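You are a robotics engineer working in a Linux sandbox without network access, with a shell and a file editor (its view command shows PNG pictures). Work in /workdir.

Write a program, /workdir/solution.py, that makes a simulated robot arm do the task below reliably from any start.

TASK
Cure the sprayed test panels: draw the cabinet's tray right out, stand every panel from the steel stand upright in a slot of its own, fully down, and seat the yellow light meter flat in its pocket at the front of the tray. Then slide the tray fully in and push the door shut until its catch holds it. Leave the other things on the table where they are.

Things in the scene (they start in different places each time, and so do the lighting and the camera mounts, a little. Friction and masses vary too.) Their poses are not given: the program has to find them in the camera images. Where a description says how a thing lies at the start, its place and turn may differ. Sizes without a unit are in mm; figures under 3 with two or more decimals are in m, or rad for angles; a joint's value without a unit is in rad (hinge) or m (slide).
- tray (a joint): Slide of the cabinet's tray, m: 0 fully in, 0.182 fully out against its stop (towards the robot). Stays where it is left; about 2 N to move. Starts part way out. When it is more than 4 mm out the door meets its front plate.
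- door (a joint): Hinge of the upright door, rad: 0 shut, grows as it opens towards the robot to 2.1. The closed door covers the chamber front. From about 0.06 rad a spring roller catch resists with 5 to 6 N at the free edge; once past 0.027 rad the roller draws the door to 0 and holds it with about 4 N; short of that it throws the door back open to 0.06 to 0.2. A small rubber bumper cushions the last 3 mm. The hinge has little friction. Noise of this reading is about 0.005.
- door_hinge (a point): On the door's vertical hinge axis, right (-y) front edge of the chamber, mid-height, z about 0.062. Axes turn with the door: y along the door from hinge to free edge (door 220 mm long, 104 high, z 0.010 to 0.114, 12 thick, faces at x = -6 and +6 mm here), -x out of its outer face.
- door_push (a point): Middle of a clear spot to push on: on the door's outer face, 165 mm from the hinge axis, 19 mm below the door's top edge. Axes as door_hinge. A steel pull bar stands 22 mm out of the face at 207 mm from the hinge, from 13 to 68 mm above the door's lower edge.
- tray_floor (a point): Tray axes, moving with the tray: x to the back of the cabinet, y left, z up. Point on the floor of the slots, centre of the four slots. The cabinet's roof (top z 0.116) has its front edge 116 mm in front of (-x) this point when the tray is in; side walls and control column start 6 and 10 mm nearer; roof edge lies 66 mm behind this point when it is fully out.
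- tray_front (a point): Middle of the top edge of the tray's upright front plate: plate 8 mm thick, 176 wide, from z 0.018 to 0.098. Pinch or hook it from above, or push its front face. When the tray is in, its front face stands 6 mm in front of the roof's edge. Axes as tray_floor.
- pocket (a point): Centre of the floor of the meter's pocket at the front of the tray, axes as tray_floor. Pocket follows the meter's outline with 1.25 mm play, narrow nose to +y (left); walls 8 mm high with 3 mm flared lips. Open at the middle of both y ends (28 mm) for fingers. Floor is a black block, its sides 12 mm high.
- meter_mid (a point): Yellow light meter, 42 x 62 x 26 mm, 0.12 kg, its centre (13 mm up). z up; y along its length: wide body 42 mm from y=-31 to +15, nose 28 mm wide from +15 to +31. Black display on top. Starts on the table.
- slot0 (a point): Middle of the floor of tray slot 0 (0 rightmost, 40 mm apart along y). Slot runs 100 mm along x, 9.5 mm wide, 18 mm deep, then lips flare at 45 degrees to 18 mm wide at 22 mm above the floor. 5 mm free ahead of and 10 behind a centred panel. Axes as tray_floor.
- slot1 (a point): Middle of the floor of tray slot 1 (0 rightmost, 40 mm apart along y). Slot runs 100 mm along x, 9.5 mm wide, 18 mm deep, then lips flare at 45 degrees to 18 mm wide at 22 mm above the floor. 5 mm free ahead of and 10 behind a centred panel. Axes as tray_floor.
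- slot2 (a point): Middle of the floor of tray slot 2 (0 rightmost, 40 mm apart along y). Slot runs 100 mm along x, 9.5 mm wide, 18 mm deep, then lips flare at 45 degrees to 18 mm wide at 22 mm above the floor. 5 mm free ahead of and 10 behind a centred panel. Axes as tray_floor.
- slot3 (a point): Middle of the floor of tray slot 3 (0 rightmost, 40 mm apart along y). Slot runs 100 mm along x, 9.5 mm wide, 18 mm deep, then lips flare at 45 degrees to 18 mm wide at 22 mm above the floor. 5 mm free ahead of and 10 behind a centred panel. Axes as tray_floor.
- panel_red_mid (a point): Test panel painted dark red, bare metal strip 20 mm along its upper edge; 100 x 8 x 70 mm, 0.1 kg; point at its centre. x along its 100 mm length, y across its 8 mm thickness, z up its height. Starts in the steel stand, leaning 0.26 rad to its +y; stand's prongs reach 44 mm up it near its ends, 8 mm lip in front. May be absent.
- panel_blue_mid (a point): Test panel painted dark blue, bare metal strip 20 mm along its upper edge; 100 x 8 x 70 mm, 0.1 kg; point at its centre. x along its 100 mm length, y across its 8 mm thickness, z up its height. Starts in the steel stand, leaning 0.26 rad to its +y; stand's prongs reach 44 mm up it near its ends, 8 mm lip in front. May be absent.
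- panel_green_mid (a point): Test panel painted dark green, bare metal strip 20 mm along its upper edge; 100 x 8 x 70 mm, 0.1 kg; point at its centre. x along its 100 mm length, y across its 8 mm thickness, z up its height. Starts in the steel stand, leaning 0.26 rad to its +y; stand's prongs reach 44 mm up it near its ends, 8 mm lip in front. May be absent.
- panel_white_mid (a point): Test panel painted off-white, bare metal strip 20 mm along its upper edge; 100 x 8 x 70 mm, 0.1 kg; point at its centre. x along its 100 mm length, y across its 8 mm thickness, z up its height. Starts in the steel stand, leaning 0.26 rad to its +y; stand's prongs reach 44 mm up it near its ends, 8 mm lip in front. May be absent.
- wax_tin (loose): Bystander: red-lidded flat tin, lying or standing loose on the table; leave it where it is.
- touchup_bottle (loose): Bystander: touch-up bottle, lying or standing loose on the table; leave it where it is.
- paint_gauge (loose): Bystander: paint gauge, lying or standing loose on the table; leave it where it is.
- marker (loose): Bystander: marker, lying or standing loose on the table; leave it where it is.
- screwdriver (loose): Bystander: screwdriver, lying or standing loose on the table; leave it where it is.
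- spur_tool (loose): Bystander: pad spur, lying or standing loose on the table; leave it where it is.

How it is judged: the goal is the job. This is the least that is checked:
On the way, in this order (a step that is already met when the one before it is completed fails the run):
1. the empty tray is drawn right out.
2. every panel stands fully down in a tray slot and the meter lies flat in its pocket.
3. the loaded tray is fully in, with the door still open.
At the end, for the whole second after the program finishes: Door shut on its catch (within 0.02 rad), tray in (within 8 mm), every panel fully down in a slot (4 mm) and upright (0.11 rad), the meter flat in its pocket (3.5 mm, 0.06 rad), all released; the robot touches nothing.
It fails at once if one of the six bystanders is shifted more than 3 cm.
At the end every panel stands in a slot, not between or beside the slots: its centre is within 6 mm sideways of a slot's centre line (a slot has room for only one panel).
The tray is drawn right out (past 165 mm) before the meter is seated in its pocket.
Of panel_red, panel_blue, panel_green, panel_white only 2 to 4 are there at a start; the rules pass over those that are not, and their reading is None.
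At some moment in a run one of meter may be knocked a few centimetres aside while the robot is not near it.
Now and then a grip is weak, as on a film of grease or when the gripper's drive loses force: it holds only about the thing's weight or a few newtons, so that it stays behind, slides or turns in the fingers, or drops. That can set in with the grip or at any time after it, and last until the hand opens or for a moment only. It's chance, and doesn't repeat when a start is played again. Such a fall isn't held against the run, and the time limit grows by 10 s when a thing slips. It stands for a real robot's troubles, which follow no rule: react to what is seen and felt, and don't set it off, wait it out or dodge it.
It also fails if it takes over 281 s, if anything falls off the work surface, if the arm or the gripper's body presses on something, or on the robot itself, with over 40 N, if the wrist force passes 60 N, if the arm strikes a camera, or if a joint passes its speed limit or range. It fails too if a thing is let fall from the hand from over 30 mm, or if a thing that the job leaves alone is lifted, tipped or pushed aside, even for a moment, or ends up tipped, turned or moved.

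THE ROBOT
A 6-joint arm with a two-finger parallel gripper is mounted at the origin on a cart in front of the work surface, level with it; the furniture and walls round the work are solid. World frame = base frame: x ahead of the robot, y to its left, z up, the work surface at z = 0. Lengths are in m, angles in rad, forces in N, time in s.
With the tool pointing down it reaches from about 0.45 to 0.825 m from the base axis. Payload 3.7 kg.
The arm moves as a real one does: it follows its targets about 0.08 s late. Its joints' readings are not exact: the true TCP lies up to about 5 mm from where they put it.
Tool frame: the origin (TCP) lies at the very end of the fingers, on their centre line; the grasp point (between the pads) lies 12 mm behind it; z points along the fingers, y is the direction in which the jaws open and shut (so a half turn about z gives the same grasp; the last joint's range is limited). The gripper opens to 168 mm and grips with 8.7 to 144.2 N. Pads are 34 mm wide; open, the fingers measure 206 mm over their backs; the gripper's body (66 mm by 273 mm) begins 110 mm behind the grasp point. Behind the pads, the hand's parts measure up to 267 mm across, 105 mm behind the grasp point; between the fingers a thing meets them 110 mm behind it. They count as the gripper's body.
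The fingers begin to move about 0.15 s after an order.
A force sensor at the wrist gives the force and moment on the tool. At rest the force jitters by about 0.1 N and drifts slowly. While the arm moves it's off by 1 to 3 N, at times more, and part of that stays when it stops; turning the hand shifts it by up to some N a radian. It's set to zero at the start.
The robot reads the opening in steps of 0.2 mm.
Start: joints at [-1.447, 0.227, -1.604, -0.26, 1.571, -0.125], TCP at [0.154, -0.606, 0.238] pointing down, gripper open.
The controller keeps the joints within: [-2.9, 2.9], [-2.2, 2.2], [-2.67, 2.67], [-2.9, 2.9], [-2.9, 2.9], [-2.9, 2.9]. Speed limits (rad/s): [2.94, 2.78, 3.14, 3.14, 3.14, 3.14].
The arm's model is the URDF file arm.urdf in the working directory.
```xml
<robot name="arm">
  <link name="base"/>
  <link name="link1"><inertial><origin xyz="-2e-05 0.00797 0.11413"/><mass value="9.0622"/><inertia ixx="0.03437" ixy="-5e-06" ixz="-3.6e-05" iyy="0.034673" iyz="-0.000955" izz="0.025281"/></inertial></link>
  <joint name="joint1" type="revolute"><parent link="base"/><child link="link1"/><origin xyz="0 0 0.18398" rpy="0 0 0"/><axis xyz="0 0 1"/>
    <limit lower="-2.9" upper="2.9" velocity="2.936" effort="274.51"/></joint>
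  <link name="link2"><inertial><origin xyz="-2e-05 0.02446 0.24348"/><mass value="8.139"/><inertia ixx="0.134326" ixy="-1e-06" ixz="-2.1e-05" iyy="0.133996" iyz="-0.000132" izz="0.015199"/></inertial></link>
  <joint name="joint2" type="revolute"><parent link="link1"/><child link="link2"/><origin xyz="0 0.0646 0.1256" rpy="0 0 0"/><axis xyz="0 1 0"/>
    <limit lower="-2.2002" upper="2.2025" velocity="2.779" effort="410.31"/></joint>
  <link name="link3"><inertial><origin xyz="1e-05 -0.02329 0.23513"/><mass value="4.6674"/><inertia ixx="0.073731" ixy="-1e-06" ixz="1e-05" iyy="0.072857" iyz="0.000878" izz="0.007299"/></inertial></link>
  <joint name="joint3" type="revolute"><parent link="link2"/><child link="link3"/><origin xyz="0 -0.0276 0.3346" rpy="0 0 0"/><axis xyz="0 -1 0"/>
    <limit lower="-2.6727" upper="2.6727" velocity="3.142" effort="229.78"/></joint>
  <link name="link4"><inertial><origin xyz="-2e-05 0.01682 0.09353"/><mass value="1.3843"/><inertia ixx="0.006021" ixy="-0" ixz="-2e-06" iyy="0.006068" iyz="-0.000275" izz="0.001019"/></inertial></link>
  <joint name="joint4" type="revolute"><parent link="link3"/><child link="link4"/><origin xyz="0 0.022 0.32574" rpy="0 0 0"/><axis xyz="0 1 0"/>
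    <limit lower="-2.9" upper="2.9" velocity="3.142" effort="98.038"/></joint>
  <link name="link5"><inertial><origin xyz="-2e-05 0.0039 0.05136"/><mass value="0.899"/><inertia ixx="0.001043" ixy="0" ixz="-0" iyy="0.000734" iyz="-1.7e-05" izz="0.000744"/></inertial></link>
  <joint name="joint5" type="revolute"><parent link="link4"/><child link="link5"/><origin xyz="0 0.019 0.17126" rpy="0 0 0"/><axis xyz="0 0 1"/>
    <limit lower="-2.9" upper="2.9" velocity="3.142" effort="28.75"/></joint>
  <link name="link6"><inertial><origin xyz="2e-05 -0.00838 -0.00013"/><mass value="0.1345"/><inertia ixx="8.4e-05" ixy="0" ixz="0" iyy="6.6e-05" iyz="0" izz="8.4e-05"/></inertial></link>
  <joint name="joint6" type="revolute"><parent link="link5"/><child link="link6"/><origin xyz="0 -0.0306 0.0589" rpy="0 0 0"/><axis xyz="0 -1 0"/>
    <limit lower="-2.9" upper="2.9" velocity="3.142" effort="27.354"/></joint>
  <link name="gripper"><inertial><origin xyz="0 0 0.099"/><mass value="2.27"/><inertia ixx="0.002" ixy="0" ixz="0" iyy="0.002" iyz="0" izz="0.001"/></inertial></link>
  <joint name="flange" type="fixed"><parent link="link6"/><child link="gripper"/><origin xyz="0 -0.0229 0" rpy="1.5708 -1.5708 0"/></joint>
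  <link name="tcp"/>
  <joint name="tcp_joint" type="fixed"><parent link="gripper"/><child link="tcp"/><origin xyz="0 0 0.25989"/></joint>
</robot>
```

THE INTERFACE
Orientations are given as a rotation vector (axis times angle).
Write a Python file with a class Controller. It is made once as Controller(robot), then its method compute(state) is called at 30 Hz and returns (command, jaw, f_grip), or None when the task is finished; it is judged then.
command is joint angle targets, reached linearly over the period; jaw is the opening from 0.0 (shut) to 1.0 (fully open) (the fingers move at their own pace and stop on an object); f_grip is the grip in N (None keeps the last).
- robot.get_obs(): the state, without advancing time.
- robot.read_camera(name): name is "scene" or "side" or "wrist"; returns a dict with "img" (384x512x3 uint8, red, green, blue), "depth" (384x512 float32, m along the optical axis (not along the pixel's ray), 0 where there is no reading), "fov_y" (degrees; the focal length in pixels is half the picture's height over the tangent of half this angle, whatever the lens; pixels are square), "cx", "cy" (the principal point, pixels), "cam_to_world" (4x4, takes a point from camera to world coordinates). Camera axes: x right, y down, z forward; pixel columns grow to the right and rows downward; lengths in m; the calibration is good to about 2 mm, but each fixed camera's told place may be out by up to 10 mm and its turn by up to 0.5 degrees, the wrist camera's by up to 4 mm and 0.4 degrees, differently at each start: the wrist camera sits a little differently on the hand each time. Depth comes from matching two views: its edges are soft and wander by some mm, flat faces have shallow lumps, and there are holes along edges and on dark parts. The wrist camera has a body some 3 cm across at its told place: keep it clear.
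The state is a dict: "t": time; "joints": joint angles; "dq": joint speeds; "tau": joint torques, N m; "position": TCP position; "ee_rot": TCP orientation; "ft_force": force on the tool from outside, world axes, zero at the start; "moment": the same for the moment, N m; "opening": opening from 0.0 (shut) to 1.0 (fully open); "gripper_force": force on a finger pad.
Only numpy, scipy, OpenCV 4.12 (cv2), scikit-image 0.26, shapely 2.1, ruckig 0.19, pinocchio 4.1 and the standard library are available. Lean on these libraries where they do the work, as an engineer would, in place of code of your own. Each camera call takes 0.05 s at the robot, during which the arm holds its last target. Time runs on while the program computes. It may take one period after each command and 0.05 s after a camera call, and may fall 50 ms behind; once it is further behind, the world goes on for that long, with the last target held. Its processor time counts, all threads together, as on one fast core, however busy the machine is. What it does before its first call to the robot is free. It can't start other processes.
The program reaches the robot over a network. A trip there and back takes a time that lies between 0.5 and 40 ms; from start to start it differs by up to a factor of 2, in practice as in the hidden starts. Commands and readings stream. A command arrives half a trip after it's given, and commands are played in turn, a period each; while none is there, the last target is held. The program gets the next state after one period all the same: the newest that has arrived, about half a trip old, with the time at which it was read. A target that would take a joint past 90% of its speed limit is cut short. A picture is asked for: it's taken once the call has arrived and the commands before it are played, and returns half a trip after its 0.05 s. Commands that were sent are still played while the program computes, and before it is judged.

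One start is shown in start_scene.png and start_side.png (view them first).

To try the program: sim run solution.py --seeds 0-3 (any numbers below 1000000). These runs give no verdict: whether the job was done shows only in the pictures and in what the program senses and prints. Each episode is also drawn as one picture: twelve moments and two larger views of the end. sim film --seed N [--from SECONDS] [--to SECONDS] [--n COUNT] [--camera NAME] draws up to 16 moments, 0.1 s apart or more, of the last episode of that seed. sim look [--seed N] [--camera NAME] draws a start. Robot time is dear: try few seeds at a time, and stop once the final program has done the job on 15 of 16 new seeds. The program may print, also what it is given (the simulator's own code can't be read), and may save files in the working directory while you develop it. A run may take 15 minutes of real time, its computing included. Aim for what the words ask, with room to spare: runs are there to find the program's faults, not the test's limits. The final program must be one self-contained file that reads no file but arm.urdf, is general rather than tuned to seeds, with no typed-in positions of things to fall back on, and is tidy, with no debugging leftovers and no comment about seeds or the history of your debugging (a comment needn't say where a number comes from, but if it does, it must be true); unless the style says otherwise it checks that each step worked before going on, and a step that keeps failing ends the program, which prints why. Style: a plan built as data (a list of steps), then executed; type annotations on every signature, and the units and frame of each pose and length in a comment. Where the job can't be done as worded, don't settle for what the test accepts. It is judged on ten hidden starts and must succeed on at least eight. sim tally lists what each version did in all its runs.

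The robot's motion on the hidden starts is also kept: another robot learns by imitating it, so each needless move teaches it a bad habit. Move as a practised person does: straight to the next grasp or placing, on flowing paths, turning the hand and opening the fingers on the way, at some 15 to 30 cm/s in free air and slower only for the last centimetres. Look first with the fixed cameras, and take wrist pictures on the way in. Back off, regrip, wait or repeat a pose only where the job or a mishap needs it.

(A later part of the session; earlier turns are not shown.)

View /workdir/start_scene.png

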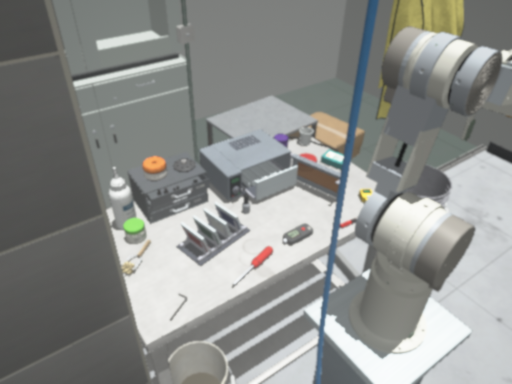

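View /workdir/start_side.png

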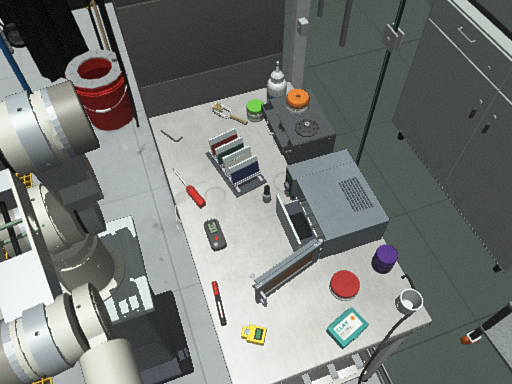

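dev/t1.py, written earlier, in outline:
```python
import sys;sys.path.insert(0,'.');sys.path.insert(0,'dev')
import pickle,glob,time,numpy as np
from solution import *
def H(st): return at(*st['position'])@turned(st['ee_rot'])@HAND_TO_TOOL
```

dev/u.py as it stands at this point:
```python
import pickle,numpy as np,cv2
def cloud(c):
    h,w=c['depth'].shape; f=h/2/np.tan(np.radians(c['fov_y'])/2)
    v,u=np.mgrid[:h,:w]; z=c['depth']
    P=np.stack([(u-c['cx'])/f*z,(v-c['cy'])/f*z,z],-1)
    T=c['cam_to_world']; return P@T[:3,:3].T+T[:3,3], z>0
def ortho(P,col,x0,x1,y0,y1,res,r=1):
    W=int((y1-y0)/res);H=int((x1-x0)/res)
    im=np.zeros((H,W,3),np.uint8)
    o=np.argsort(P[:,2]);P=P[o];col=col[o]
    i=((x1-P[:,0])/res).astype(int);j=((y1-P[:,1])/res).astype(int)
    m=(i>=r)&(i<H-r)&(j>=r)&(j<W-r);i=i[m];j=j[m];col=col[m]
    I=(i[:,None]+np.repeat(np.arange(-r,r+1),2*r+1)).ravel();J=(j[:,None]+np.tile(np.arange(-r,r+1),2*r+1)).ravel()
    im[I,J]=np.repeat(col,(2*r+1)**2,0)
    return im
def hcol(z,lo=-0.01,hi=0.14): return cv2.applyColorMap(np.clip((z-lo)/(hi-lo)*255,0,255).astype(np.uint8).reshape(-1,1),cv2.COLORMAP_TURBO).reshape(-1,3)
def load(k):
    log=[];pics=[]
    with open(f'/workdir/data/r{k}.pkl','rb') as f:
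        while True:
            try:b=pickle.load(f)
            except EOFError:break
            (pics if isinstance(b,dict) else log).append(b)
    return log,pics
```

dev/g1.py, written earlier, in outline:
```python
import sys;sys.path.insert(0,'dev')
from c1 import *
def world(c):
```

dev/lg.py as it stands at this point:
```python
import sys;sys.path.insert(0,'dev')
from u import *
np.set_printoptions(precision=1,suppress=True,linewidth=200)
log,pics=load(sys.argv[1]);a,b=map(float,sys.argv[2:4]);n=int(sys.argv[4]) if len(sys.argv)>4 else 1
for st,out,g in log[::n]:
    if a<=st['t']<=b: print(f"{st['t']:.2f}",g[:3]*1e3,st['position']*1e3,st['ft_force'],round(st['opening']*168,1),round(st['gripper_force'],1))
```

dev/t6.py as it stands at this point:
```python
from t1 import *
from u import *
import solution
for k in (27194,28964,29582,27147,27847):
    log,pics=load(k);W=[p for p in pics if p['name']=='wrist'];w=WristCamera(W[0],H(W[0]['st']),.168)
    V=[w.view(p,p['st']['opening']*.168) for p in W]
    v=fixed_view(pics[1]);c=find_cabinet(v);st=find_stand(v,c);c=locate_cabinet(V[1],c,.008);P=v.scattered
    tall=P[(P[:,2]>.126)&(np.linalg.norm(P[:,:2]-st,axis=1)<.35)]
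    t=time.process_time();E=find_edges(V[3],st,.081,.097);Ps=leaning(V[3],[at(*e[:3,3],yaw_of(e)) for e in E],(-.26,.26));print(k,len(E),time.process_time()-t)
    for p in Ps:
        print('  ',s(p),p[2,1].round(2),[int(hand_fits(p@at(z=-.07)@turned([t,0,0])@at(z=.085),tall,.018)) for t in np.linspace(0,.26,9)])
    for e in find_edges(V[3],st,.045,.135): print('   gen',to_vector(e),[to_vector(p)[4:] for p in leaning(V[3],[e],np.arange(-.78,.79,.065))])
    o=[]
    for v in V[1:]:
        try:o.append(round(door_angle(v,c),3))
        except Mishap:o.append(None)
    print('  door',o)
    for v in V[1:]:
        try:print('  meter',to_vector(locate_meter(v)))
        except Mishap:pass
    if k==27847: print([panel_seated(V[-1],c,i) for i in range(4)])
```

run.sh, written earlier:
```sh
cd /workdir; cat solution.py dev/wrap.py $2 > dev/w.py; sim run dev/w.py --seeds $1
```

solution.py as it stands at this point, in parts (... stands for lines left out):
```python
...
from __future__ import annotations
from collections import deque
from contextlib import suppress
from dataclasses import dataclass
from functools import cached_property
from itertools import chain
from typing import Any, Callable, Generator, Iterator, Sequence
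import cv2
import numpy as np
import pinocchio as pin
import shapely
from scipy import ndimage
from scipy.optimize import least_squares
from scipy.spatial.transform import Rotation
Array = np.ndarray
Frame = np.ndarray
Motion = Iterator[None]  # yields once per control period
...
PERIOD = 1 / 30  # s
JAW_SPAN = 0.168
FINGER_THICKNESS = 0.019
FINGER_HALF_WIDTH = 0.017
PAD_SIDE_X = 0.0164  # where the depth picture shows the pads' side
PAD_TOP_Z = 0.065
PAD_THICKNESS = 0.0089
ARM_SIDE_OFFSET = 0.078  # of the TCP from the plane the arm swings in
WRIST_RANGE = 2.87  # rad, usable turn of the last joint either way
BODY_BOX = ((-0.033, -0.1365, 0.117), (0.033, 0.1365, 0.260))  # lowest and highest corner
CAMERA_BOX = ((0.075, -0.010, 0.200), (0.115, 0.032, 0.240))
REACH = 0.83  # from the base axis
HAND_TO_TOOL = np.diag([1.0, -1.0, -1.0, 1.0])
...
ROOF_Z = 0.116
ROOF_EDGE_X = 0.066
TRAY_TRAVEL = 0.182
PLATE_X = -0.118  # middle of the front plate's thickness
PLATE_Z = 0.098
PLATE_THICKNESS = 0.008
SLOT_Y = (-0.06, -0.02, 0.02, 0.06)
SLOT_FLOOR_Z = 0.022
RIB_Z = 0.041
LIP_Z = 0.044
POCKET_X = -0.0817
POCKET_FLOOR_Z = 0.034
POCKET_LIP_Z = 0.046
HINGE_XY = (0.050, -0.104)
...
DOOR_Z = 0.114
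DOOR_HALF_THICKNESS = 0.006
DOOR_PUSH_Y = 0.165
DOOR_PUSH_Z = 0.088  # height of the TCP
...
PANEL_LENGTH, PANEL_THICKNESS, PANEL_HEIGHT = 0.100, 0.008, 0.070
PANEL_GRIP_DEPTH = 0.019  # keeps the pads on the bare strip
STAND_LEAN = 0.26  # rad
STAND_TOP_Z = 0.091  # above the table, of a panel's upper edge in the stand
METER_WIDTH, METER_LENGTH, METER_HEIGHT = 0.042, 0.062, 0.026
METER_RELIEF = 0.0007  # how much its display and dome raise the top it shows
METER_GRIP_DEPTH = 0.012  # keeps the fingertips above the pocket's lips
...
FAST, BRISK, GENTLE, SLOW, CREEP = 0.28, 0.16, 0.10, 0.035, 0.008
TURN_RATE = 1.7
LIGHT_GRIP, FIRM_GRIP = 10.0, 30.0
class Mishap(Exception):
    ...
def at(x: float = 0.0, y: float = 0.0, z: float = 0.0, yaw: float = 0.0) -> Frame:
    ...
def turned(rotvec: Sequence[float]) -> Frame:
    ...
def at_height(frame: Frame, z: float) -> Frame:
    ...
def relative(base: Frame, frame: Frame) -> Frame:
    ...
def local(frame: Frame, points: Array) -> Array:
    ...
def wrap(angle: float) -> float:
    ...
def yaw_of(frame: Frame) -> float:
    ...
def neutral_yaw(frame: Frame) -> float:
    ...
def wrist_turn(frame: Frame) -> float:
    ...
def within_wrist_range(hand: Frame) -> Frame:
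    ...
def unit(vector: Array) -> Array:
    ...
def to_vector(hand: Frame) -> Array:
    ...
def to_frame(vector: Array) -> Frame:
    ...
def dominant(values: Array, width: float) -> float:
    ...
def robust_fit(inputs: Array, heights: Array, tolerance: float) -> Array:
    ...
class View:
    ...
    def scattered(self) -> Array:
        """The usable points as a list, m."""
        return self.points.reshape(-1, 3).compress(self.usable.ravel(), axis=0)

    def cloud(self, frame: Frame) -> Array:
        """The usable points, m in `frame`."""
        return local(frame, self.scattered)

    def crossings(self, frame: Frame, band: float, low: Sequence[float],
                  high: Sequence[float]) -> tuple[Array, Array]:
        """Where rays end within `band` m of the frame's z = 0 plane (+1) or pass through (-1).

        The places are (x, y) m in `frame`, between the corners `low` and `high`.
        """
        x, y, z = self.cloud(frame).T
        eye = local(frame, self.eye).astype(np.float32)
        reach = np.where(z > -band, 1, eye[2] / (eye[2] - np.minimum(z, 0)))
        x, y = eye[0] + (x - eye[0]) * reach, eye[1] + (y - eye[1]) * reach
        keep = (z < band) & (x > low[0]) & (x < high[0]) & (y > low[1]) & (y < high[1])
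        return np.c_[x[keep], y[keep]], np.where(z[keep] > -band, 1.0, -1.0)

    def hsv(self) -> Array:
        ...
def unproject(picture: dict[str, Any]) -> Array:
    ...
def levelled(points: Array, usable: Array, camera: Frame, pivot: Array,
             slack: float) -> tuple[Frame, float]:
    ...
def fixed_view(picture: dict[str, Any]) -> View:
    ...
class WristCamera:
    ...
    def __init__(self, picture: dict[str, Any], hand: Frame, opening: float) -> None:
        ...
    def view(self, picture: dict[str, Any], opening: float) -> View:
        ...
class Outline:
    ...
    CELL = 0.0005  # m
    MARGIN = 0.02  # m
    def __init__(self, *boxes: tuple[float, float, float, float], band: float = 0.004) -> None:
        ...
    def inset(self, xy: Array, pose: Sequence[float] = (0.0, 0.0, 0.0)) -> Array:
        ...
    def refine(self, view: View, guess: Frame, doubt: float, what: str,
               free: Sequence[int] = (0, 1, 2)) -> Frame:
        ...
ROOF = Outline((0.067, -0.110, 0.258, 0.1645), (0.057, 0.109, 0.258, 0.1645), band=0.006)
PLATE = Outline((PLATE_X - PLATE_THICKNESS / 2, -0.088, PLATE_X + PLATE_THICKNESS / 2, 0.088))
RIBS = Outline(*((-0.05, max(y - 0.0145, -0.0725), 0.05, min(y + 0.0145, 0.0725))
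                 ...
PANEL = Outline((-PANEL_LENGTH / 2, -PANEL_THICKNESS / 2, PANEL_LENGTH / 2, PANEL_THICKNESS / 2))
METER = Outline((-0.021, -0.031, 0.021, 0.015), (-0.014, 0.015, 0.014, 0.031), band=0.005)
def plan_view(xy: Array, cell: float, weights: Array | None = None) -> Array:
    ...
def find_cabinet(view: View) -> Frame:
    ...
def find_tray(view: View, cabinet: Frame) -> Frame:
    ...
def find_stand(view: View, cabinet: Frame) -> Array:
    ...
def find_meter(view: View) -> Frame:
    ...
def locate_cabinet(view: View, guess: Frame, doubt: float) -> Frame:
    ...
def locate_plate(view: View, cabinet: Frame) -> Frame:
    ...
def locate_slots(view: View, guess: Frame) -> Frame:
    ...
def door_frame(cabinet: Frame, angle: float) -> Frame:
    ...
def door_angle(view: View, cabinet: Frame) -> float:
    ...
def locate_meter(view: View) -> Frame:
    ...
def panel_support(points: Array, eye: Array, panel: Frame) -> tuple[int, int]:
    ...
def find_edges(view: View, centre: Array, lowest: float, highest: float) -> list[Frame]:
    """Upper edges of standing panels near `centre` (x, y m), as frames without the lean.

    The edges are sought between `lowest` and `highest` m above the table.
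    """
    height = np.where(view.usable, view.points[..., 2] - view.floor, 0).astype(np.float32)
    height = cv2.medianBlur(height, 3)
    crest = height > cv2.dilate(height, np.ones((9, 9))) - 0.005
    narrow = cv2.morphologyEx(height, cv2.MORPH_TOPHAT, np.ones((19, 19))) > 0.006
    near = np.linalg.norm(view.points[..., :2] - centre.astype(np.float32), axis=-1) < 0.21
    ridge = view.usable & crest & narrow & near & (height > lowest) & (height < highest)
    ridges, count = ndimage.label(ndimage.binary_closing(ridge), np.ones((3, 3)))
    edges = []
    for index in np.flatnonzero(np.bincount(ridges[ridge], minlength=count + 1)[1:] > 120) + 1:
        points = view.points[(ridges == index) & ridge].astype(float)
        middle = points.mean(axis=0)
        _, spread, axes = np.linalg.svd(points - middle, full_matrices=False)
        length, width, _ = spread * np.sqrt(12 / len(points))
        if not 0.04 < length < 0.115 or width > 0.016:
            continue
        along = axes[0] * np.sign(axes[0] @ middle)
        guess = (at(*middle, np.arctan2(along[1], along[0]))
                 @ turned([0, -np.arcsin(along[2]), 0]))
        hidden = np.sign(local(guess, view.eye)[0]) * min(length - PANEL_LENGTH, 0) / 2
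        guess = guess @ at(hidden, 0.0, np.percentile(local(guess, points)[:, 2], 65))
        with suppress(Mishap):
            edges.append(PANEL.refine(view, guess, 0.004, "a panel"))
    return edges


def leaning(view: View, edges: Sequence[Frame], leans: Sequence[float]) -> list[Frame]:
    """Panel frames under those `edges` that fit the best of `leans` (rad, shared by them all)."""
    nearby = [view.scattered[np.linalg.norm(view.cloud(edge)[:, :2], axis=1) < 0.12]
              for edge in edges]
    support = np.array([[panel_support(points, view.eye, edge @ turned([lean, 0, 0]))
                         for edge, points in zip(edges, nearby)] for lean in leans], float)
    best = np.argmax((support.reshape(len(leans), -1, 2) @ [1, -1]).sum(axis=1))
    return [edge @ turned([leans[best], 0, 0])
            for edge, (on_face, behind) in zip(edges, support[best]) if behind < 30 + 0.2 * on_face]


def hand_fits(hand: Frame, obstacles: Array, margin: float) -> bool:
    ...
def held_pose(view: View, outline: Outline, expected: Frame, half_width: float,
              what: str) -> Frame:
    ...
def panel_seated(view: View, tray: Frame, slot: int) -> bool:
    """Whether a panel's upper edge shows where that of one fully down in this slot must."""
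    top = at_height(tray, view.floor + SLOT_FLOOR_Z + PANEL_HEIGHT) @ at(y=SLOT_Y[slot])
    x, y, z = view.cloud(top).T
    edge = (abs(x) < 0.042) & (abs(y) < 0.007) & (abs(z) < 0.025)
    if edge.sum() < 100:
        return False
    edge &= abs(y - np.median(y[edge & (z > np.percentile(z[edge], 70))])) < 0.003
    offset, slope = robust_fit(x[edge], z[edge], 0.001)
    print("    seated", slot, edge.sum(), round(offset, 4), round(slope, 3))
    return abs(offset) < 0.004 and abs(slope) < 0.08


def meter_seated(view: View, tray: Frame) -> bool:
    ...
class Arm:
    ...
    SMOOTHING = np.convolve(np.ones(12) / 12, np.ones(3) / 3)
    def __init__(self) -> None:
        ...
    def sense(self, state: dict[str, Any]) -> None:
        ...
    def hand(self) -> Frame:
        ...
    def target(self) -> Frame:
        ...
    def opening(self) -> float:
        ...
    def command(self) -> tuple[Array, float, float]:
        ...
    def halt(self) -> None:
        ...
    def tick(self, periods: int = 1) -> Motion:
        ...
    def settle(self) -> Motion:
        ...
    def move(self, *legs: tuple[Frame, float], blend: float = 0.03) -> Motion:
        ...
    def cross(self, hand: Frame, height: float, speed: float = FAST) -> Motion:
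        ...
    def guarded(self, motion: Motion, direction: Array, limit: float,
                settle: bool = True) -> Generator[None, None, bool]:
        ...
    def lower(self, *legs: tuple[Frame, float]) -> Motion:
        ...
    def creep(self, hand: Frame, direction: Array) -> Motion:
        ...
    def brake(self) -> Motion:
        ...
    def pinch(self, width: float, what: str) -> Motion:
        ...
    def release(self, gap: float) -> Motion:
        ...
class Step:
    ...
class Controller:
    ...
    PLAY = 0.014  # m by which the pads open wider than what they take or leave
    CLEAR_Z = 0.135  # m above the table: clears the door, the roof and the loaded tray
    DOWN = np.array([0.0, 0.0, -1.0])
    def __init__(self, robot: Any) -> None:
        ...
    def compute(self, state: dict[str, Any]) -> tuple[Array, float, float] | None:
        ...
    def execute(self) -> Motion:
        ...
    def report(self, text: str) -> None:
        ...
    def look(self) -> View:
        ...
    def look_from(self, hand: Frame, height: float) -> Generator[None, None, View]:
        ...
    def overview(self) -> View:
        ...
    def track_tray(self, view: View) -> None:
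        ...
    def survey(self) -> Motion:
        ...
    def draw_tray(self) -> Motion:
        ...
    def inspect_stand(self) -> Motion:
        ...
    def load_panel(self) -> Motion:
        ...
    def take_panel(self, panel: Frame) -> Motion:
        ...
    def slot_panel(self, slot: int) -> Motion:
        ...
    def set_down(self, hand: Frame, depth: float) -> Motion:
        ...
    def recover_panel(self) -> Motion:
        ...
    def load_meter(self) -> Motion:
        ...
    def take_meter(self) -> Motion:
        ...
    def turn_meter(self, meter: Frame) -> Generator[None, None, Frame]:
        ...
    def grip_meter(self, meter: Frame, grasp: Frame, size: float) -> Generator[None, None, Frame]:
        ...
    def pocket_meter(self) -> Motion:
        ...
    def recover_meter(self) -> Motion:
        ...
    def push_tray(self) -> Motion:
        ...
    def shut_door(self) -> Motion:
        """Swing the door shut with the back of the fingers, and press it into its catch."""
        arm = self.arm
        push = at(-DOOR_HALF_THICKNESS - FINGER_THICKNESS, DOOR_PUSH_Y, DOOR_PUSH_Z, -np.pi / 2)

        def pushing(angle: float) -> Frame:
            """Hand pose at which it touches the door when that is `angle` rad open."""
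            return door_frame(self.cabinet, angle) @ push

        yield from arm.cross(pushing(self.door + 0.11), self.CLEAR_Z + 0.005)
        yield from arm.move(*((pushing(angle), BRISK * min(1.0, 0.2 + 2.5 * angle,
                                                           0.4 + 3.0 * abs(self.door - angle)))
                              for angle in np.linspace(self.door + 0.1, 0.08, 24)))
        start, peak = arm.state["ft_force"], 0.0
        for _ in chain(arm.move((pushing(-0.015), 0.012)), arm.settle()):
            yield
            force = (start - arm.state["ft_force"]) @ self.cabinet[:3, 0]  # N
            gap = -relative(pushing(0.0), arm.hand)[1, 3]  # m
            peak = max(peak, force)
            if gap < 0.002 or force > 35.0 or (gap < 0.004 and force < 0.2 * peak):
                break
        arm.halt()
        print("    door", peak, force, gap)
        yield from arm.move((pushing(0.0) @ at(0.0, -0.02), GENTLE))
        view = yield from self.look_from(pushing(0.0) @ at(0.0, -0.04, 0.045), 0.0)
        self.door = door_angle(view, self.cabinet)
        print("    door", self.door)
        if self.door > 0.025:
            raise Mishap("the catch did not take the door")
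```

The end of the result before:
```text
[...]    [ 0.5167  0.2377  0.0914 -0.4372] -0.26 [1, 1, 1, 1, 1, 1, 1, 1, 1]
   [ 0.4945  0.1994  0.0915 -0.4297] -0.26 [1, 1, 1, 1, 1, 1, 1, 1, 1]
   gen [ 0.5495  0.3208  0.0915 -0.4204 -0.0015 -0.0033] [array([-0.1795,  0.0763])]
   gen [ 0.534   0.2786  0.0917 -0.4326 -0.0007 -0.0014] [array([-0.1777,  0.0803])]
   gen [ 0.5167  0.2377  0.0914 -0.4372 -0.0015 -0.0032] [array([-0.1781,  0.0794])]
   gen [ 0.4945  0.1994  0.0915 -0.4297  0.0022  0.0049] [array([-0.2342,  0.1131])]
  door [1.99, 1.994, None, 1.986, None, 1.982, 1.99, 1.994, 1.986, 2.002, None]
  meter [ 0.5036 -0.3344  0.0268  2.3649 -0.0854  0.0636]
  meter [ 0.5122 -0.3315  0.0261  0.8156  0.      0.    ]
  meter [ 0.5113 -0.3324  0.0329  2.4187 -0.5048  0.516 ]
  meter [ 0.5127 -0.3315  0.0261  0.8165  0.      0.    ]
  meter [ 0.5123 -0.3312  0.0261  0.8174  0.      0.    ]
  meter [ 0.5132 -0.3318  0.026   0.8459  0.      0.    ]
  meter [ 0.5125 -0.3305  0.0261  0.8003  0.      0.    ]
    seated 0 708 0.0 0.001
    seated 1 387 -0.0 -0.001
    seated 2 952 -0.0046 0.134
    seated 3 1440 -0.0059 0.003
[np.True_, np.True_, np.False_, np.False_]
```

```bash
cd /workdir; cat > dev/t7.py <<'E'
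from t1 import *
from u import *
from g1 import grid
ims=[]
for k in (27194,29582,27147):
    log,pics=load(k);W=[p for p in pics if p['name']=='wrist'];w=WristCamera(W[0],H(W[0]['st']),.168)
    V=[w.view(p,p['st']['opening']*.168) for p in W]
    v=fixed_view(pics[1]);c=find_cabinet(v);c=locate_cabinet(V[1],c,.008);c=locate_cabinet(V[4],c,.004)
    P=V[-1].cloud(c);P=P[P[:,2]>.09];a=(0,.1,-.13,.13,.00025)
    ims.append(np.hstack([grid(ortho(P,hcol(P[:,2],.105,.12),*a),*a),cv2.resize(W[-1]['img'][:290,130:330,::-1],(276,400))]))
cv2.imwrite('pics/m.png',np.vstack(ims))
E
python dev/t7.py; python dev/lg.py 27147 43.6 44.9 2
```

View /workdir/pics/m.png

```text
43.62 [603.1 -33.   88.2] [599.3 -34.1  89. ] [ 0.4 -0.   0.2] 0.4 0.1
43.69 [603.9 -32.9  88.2] [600.  -33.8  88.7] [-0.4 -0.1  0.1] 0.4 0.1
43.76 [604.7 -32.7  88.2] [600.8 -33.6  88.6] [-0.4  0.1  0.4] 0.4 0.1
43.83 [605.5 -32.6  88.2] [601.5 -33.5  88.6] [-5.3  0.1  3.1] 0.4 2.6
43.89 [606.3 -32.4  88.2] [602.  -33.3  88.4] [-16.2   1.1  12.9] 0.4 8.3
43.96 [607.1 -32.3  88.2] [602.5 -33.1  88.3] [-25.9   2.   21.2] 0.4 13.1
44.02 [607.8 -32.1  88.2] [603.3 -33.   88.4] [-16.8   0.8  11.4] 0.4 8.4
44.09 [608.6 -32.   88.2] [604.1 -32.8  88.4] [-14.5   1.5  10.4] 0.4 7.4
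44.16 [609.4 -31.8  88.2] [605.1 -32.7  88.4] [-11.7   1.4   8.5] 0.4 5.8
44.23 [610.2 -31.7  88.2] [606.  -32.5  88.5] [-9.3  1.2  6.8] 0.4 4.8
44.29 [603.7 -32.3  92.5] [606.8 -32.4  88.5] [-7.6  1.1  5.7] 0.4 3.9
44.36 [597.3 -32.  100.7] [607.5 -32.3  88.4] [-1.3 -0.   2.9] 0.4 1.4
44.42 [591.  -31.8 108.8] [607.1 -32.2  88.6] [ 0.8 -0.  -0.2] 0.4 0.0
44.49 [584.6 -31.6 117. ] [605.5 -31.9  89.4] [ 0.9  0.2 -0.8] 0.4 0.0
44.56 [578.3 -31.3 125.1] [602.8 -31.6  91.7] [ 0.5  0.1 -1.2] 0.4 0.0
44.62 [571.9 -31.1 133.2] [599.4 -31.5  95.9] [ 1.2  0.4 -1.1] 0.4 0.0
44.69 [571.9 -31.1 133.2] [595.2 -31.5 101.9] [ 0.5 -0.2 -1.2] 0.4 0.0
44.76 [571.9 -31.1 133.2] [590.1 -31.4 109.2] [ 0.2 -0.6 -0.2] 0.4 0.0
44.83 [571.9 -31.1 133.2] [585.  -31.3 117.3] [ 0.1 -0.4 -0.1] 0.4 0.0
44.89 [571.9 -31.1 133.2] [580.9 -31.3 124.9] [-0.2 -0.3  1. ] 0.4 0.0
```

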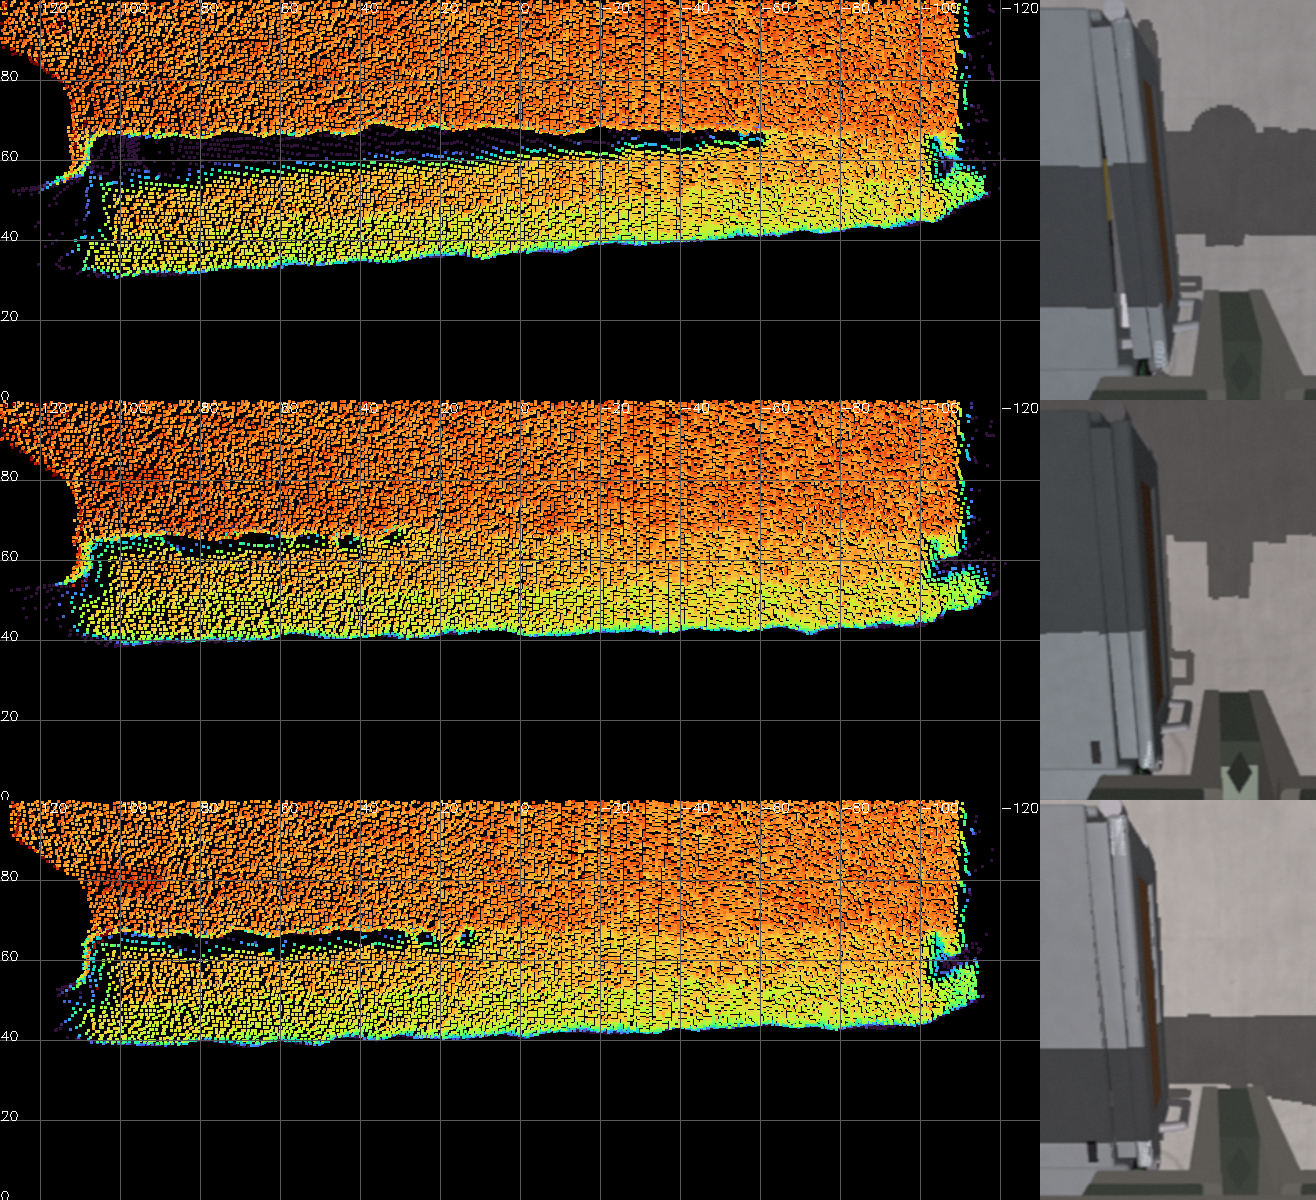

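```bash
cd /workdir; cat > dev/ed.py <<'E'
s=open('/workdir/solution.py').read()
def rep(a,b):
    global s
    assert s.count(a)==1,(s.count(a),a); s=s.replace(a,b)
def between(a,b,new):
    global s
    i=s.index(a); j=s.index(b,i) if b else len(s); s=s[:i]+new+s[j:]
def save(): open('/workdir/solution.py','w').write(s)
E
python - <<'E'
import sys;sys.path.insert(0,'dev')
from ed import *
between('''        start, peak = arm.state["ft_force"], 0.0''','''        yield from arm.move((pushing(0.0) @ at(0.0, -0.02)''','''        inward = self.cabinet[:3, 0]
        if not (yield from arm.guarded(arm.move((pushing(0.02), 0.016)), inward, 38.0, False)):
            yield from self.press_home(pushing(0.0), inward)
''')
rep('''        if self.door > 0.025:
            raise Mishap("the catch did not take the door")
''','''        if self.door > 0.015:
            raise Mishap("the catch did not take the door")

    def press_home(self, shut: Frame, inward: Array) -> Motion:
        """Creep on over the catch's roller, to the hand pose `shut` or until the bumper is felt."""
        arm = self.arm
        least = np.inf  # N, lowest resistance so far
        for _ in chain(arm.move((at(*0.005 * inward) @ shut, CREEP)), arm.settle()):
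            yield
            force = -arm.state["ft_force"] @ inward  # N
            gap = (shut - arm.hand)[:3, 3] @ inward  # m
            least = min(least, force) if gap < 0.004 else force
            if gap < -0.001 or force > min(least + 4.0, 38.0):
                break
        print("    door", least, force, gap)
        arm.halt()
''')
between('''    edge = (abs(x) < 0.042) & (abs(y) < 0.007)''','''    print("    seated"''','''    near = (abs(y) < 0.006) & (abs(z) < 0.025)
    places = np.linspace(-0.035, 0.035, 6)  # m along the slot
    pieces = [z[near & (abs(x - place) < 0.007)] for place in places]
    seen = [(place, np.percentile(piece, 85)) for place, piece in zip(places, pieces)
            if len(piece) > 25]
    if len(seen) < 3:
        return False
    slope, offset = np.polyfit(*np.transpose(seen), 1)
''')
rep("slot, edge.sum(), round(offset","slot, len(seen), round(offset")
rep('''    nearby = [view.scattered[np.linalg.norm(view.cloud(edge)[:, :2], axis=1) < 0.12]
              for edge in edges]
''','''    nearby = [view.around(edge[:2, 3], 0.1)[::2] for edge in edges]
''')
rep('''    def crossings(''','''    def around(self, centre: Array, reach: float) -> Array:
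        """The usable points (m) within `reach` m of `centre` (x, y m) along both x and y."""
        x, y, _ = self.scattered.T
        return self.scattered[(abs(x - centre[0]) < reach) & (abs(y - centre[1]) < reach)]

    def crossings(''')
rep("behind < 30 + 0.2","behind < 15 + 0.2")
rep("""    near = np.linalg.norm(view.points[..., :2] - centre.astype(np.float32), axis=-1) < 0.21
""","""    near = np.hypot(view.points[..., 0] - centre[0], view.points[..., 1] - centre[1]) < 0.21
""")
save()
E
OMP_NUM_THREADS=1 OPENBLAS_NUM_THREADS=1 python dev/t6.py | grep -vE "gen|meter|door"; bash dev/run.sh 1,4,5,6 || true
```

```text
27194 2 0.067052734
   [0.5076 0.2274 0.0914 0.3401] -0.26 [1, 1, 1, 1, 1, 1, 1, 1, 1]
   [0.4667 0.354  0.0914 0.3201] -0.26 [0, 0, 0, 1, 1, 1, 1, 1, 1]
28964 3 0.10593392399999946
   [0.5007 0.3881 0.0917 0.0426] -0.26 [0, 0, 0, 0, 0, 0, 1, 1, 1]
   [0.5065 0.2993 0.0918 0.0516] -0.26 [1, 1, 1, 1, 1, 1, 1, 1, 1]
   [0.502  0.3434 0.0916 0.0443] -0.26 [0, 0, 1, 1, 1, 1, 1, 1, 1]
29582 3 0.08274486100000011
   [0.5259 0.2097 0.0914 0.3264] -0.26 [1, 1, 1, 1, 1, 1, 1, 1, 1]
   [0.4963 0.2933 0.0916 0.3425] -0.26 [1, 1, 1, 1, 1, 1, 1, 1, 1]
   [0.4831 0.3357 0.0914 0.3441] -0.26 [1, 1, 1, 1, 1, 1, 1, 1, 1]
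27147 3 0.08629376599999894
   [0.4908 0.1947 0.0914 0.2162] -0.26 [1, 1, 1, 1, 1, 1, 1, 1, 1]
   [0.4786 0.237  0.0915 0.2022] -0.26 [1, 1, 1, 1, 1, 1, 1, 1, 1]
   [0.4599 0.3244 0.0917 0.2129] -0.26 [1, 1, 1, 1, 1, 1, 1, 1, 1]
27847 4 0.18484462900000054
   [ 0.5495  0.3208  0.0915 -0.4204] -0.26 [1, 1, 1, 1, 1, 1, 1, 1, 1]
   [ 0.534   0.2786  0.0917 -0.4326] -0.26 [1, 1, 1, 1, 1, 1, 1, 1, 1]
   [ 0.5167  0.2377  0.0914 -0.4372] -0.26 [1, 1, 1, 1, 1, 1, 1, 1, 1]
   [ 0.4945  0.1994  0.0915 -0.4297] -0.26 [1, 1, 1, 1, 1, 1, 1, 1, 1]
    seated 0 6 0.0006 0.0
    seated 1 4 0.0006 -0.006
    seated 2 6 -0.0023 0.159
    seated 3 6 -0.0 0.001
[np.True_, np.True_, np.False_, np.True_]
seed 1: ran (48.76 s, 0.47 s of it while the program computed)
  peaks (forces smoothed over 0.04 s; joint_speed as a share of its limit): {'wrist_N': 20.81, 'joint_speed': 0.4}
  printed:
    rec 28964
      0.6 s  survey the table: done
        pinch 11 0.0079 10.0 [ 0.2 -0.6 -0.6]
        stop [ 0.0003  0.     -0.    ]
      6.8 s  draw the tray out: done
        panels 3 [(0.5036, 0.2987, 0.0918, 0.041, -0.26), (0.5013, 0.343, 0.0917, 0.058, -0.26), (0.5035, 0.3882, 0.0916, 0.04, -0.26)]
      9.1 s  look into the stand: done
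        tip 0.0
        pinch 11 0.0079 10.0 [-2.1  2.3  3.8]
        held [0.5018 0.     0.0192 0.     0.     0.0046] 0.0004 [ 5.935e-01 -8.720e-02  3.000e-04] 0.0353
        down False [ 0.2  0.8 -1.1] [0.     0.     0.0005]
        seated 3 6 0.0004 0.005
     14.9 s  load panel 1: done
        tip 0.065
        pinch 13 0.0081 9.9 [0.8 3.  0.9]
        held [ 0.5004 -0.      0.0196 -0.      0.      0.0052] 0.0007 [ 5.939e-01 -8.700e-02  3.000e-04] 0.0359
        down False [ 0.1  0.7 -0.9] [ 0.     -0.      0.0005]
        seated 2 6 0.0002 0.002
     22.3 s  load panel 2: done
        tip 0.195
        pinch 16 0.0083 10.0 [1.  3.3 0.4]
        held [ 0.4985  0.      0.0201  0.     -0.      0.0083] 0.0003 [ 5.942e-01 -8.700e-02  3.000e-04] 0.0356
        down False [-0.1  0.7 -0.1] [ 0.0001 -0.      0.0005]
        seated 1 6 0.0003 -0.002
     30.4 s  load panel 3: done
        meter far [ 0.372  -0.3978  0.026 ] 0.439 1.4016583955988153
        meter near [ 0.3745 -0.3912  0.0262] 0.456
        pinch 12 0.0619 10.0 [0.1 0.9 0. ]
        held [ 0.5004  0.      0.0124 -0.     -0.     -0.0044] -0.0002 door 1.882000000000002
        down False [2.4 0.9 0.2] [0.0003 0.     0.0008]
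        meter seated 1587 0.0002 [-0.006 -0.031]
        seated 3 6 0.0002 -0.001
        seated 2 6 0.0003 0.003
        seated 1 6 0.0002 -0.0
     38.4 s  seat the meter: done
        stop [-0.0003 -0.0002  0.0005]
     41.7 s  slide the tray in: done
        door 0.8820937404477722 6.62000561692978 0.000745388042159619
        door 0.010000000000000148
     47.4 s  shut the door: done
seed 4: ran (53.15 s, 0.46 s of it while the program computed)
  peaks (forces smoothed over 0.04 s; joint_speed as a share of its limit): {'wrist_N': 20.05, 'joint_speed': 0.46}
  printed:
    rec 27847
      0.5 s  survey the table: done
        pinch 11 0.0079 10.0 [ 0.5 -0.4 -0.7]
        stop [ 0.0009 -0.0001  0.    ]
      7.0 s  draw the tray out: done
        panels 4 [(0.4948, 0.1986, 0.0914, -0.418, -0.26), (0.5158, 0.2382, 0.0915, -0.435, -0.26), (0.5348, 0.2784, 0.0916, -0.429, -0.26), (0.5494, 0.3209, 0.0916, -0.431, -0.26)]
      8.8 s  look into the stand: done
        tip 0.0
        pinch 11 0.0079 10.0 [-1.9  1.3  4.8]
        held [ 0.5017  0.      0.0193  0.     -0.      0.007 ] 0.0006 [ 0.5762 -0.0715  0.    ] 0.03
        down False [-0.1  0.1 -0.1] [0.0001 0.     0.0006]
        seated 3 6 0.0005 0.006
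     14.3 s  load panel 1: done
        tip 0.0
        pinch 11 0.0079 10.0 [0.3 0.1 2.8]
        held [ 4.997e-01  0.000e+00  1.930e-02  0.000e+00 -0.000e+00 -2.000e-04] 0.0 [ 5.767e-01 -7.220e-02  1.000e-04] 0.0352
        down False [ 0.6 -0.3 -0.7] [ 0.     -0.0001  0.0005]
        seated 2 6 0.0003 -0.001
     20.8 s  load panel 2: done
        tip 0.0
        pinch 11 0.0079 10.0 [ 1.  -0.1  1.7]
        held [ 0.4983  0.      0.0197 -0.     -0.      0.0032] 0.0002 [ 5.767e-01 -7.180e-02  1.000e-04] 0.0368
        down False [-0.5  0.1  0.6] [ 0.0001 -0.      0.0006]
        seated 1 6 0.0004 0.003
     27.8 s  load panel 3: done
        tip 0.0
        pinch 11 0.0079 10.0 [ 0.8 -0.1  1.3]
        held [ 0.5009 -0.      0.0199 -0.     -0.      0.0089] 0.0003 [ 0.5768 -0.0719  0.    ] 0.0363
        down False [-0.1  0.4  1.7] [0.0002 0.     0.0007]
        seated 0 6 0.0004 0.002
     35.5 s  load panel 4: done
        meter far [ 0.5048 -0.3361  0.026 ] 0.798 1.5144678020545426
        meter near [ 0.5131 -0.3325  0.0263] 0.866
        pinch 12 0.0625 9.9 [ 0.7 -0.1  0. ]
        held [ 0.5004  0.      0.0126 -0.      0.     -0.0096] -0.0005 door 1.974000000000002
        down False [-1.3  0.1  3. ] [ 0.0002 -0.0001  0.0008]
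        meter seated 1534 0.0003 [-0.005 -0.033]
        seated 3 6 0.0004 0.001
        seated 2 6 0.0006 0.0
        seated 1 6 0.0005 -0.001
        seated 0 6 0.0002 0.001
     42.7 s  seat the meter: done
        stop [-0.0005 -0.0001  0.0006]
     46.0 s  slide the tray in: done
        door 0.5794841543125372 6.495396292961153 0.0006957624115385913
        door 0.010000000000000148
     51.8 s  shut the door: done
seed 5: ran (49.39 s, 0.47 s of it while the program computed)
  peaks (forces smoothed over 0.04 s; joint_speed as a share of its limit): {'wrist_N': 25.58, 'joint_speed': 0.71}
  printed:
    rec 29839
      0.6 s  survey the table: done
        pinch 11 0.0079 10.0 [ 1.  -1.5 -0.2]
        stop [ 0.001  -0.0003  0.    ]
      7.0 s  draw the tray out: done
        panels 2 [(0.5684, 0.2009, 0.0918, 0.089, -0.26), (0.5635, 0.2452, 0.0918, 0.086, -0.26)]
      8.9 s  look into the stand: done
        tip 0.0
        pinch 11 0.0081 10.0 [-0.3  2.3  1.3]
        held [0.5    0.     0.0196 0.     0.     0.0096] -0.0001 [ 5.80e-01 -9.22e-02  4.00e-04] -0.0168
        down False [-1.1 -0.1  0.6] [0.0001 0.     0.0006]
        seated 3 6 0.0006 0.005
     14.3 s  load panel 1: done
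        tip 0.0
        pinch 11 0.0081 10.0 [0.6 1.6 0.6]
        held [ 0.4996 -0.      0.0185 -0.     -0.     -0.0069] -0.0002 [ 5.803e-01 -9.200e-02  5.000e-04] -0.0203
        down False [-0.8  0.   1.1] [0.0001 0.     0.0006]
        seated 2 6 0.0004 -0.005
     20.9 s  load panel 2: done
        meter far [ 0.3477 -0.3513  0.027 ] 1.901 2.8501562512051866
        meter near [ 0.3557 -0.3478  0.0263] 1.926
        pinch 12 0.0421 10.0 [ 0.4 -0.1  0.5]
        down True [-5.2  8.9 15. ] [-0.0003  0.0007  0.0002]
        meter near [ 0.3535 -0.3461  0.0264] 1.693
        pinch 12 0.0619 10.0 [ 0.4 -0.5 -0.1]
        held [ 0.5003  0.      0.0123  0.     -0.      0.0029] -0.0003 door 1.7340000000000018
        down True [-0.6  3.4 15.5] [ 0.002  -0.0001  0.0065]
        meter seated 1648 0.0045 [-0.181 -0.024]
     32.5 s  seat the meter: the meter is not flat in its pocket
        meter far [ 0.5013 -0.0896  0.0651] -0.079 0.25134678682117517
        meter near [ 0.5022 -0.0908  0.0637] -0.028
        pinch 12 0.0619 10.0 [ 0.4 -0.1  2. ]
        held [0.501  0.     0.0123 0.     0.     0.0028] -0.0001 door 1.7340000000000018
        down False [ 4.7 -2.8  2.8] [0.0013 0.0001 0.0014]
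        meter seated 1548 0.0003 [-0.003 -0.019]
        seated 3 6 0.0002 -0.001
        seated 2 6 0.0003 0.001
     39.1 s  seat the meter: done
        stop [ 0.0001 -0.0003  0.0005]
     42.5 s  slide the tray in: done
        door 1.1589172674628991 7.5509482339529646 0.00053379563109213
        door 0.010000000000000148
     48.0 s  shut the door: done
seed 6: ran (46.9 s, 0.42 s of it while the program computed)
  peaks (forces smoothed over 0.04 s; joint_speed as a share of its limit): {'wrist_N': 28.49, 'joint_speed': 0.41}
  printed:
    rec 27315
      0.5 s  survey the table: done
        pinch 11 0.0079 10.0 [-0.1  1.2 -0.1]
        stop [ 0.0002 -0.0001  0.0001]
      7.0 s  draw the tray out: done
        panels 3 [(0.4572, 0.2194, 0.0914, 0.198, -0.26), (0.4481, 0.2632, 0.0917, 0.213, -0.26), (0.4335, 0.3515, 0.0915, 0.205, -0.26)]
      9.0 s  look into the stand: done
        tip 0.0
        pinch 11 0.0079 10.0 [-0.5  0.7 -0.4]
        held [ 0.5001  0.      0.0194  0.     -0.      0.0075] -0.0001 [ 0.5897 -0.0513  0.    ] -0.0087
        down False [-1.6  0.1  1.6] [0.0001 0.     0.0006]
        seated 3 6 0.0002 0.007
     14.5 s  load panel 1: done
        tip 0.0
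        pinch 11 0.0079 10.0 [-0.4  0.2 -0.8]
        held [0.4985 0.     0.0192 0.     0.     0.0086] -0.0004 [ 5.904e-01 -5.110e-02  1.000e-04] -0.0087
        down False [-1.8  0.3  1. ] [0.0001 0.     0.0006]
        seated 2 6 0.0004 0.0
     21.2 s  load panel 2: done
        tip 0.098
        pinch 14 0.0081 9.9 [ 0.3  1.7 -0.8]
        held [ 0.4975 -0.      0.0199  0.      0.      0.0124] 0.0001 [ 0.5901 -0.0505  0.    ] -0.0106
        down False [-1.2  0.2  1.9] [0.0002 0.     0.0007]
        seated 1 6 0.0004 0.003
     28.9 s  load panel 3: done
        meter far [ 0.4004 -0.3303  0.026 ] -0.877 -0.03592073512468996
        meter near [ 0.3932 -0.3345  0.026 ] -0.904
        pinch 12 0.0621 10.0 [-0.3  0.1  0.1]
        held [ 0.5003  0.      0.0126  0.     -0.      0.0072] 0.0003 door 1.7460000000000018
        down False [ 0.   0.  -1.1] [ 0.0002 -0.0001  0.0007]
        meter seated 1591 0.0003 [-0.007 -0.026]
        seated 3 6 0.0003 0.001
        seated 2 6 0.0005 0.004
        seated 1 6 0.0004 0.001
     36.6 s  seat the meter: done
        stop [ 0.0003 -0.0001  0.0006]
     40.0 s  slide the tray in: done
        door 1.1648778601364465 8.551124300015225 4.95696312795702e-05
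        door 0.006000000000000144
     45.5 s  shut the door: done
seed 1 drawn, picture: /workdir/pics/film_20_1.png
seed 4 drawn, picture: /workdir/pics/film_20_4.png
seed 5 drawn, picture: /workdir/pics/film_20_5.png
seed 6 drawn, picture: /workdir/pics/film_20_6.png
4 run
```

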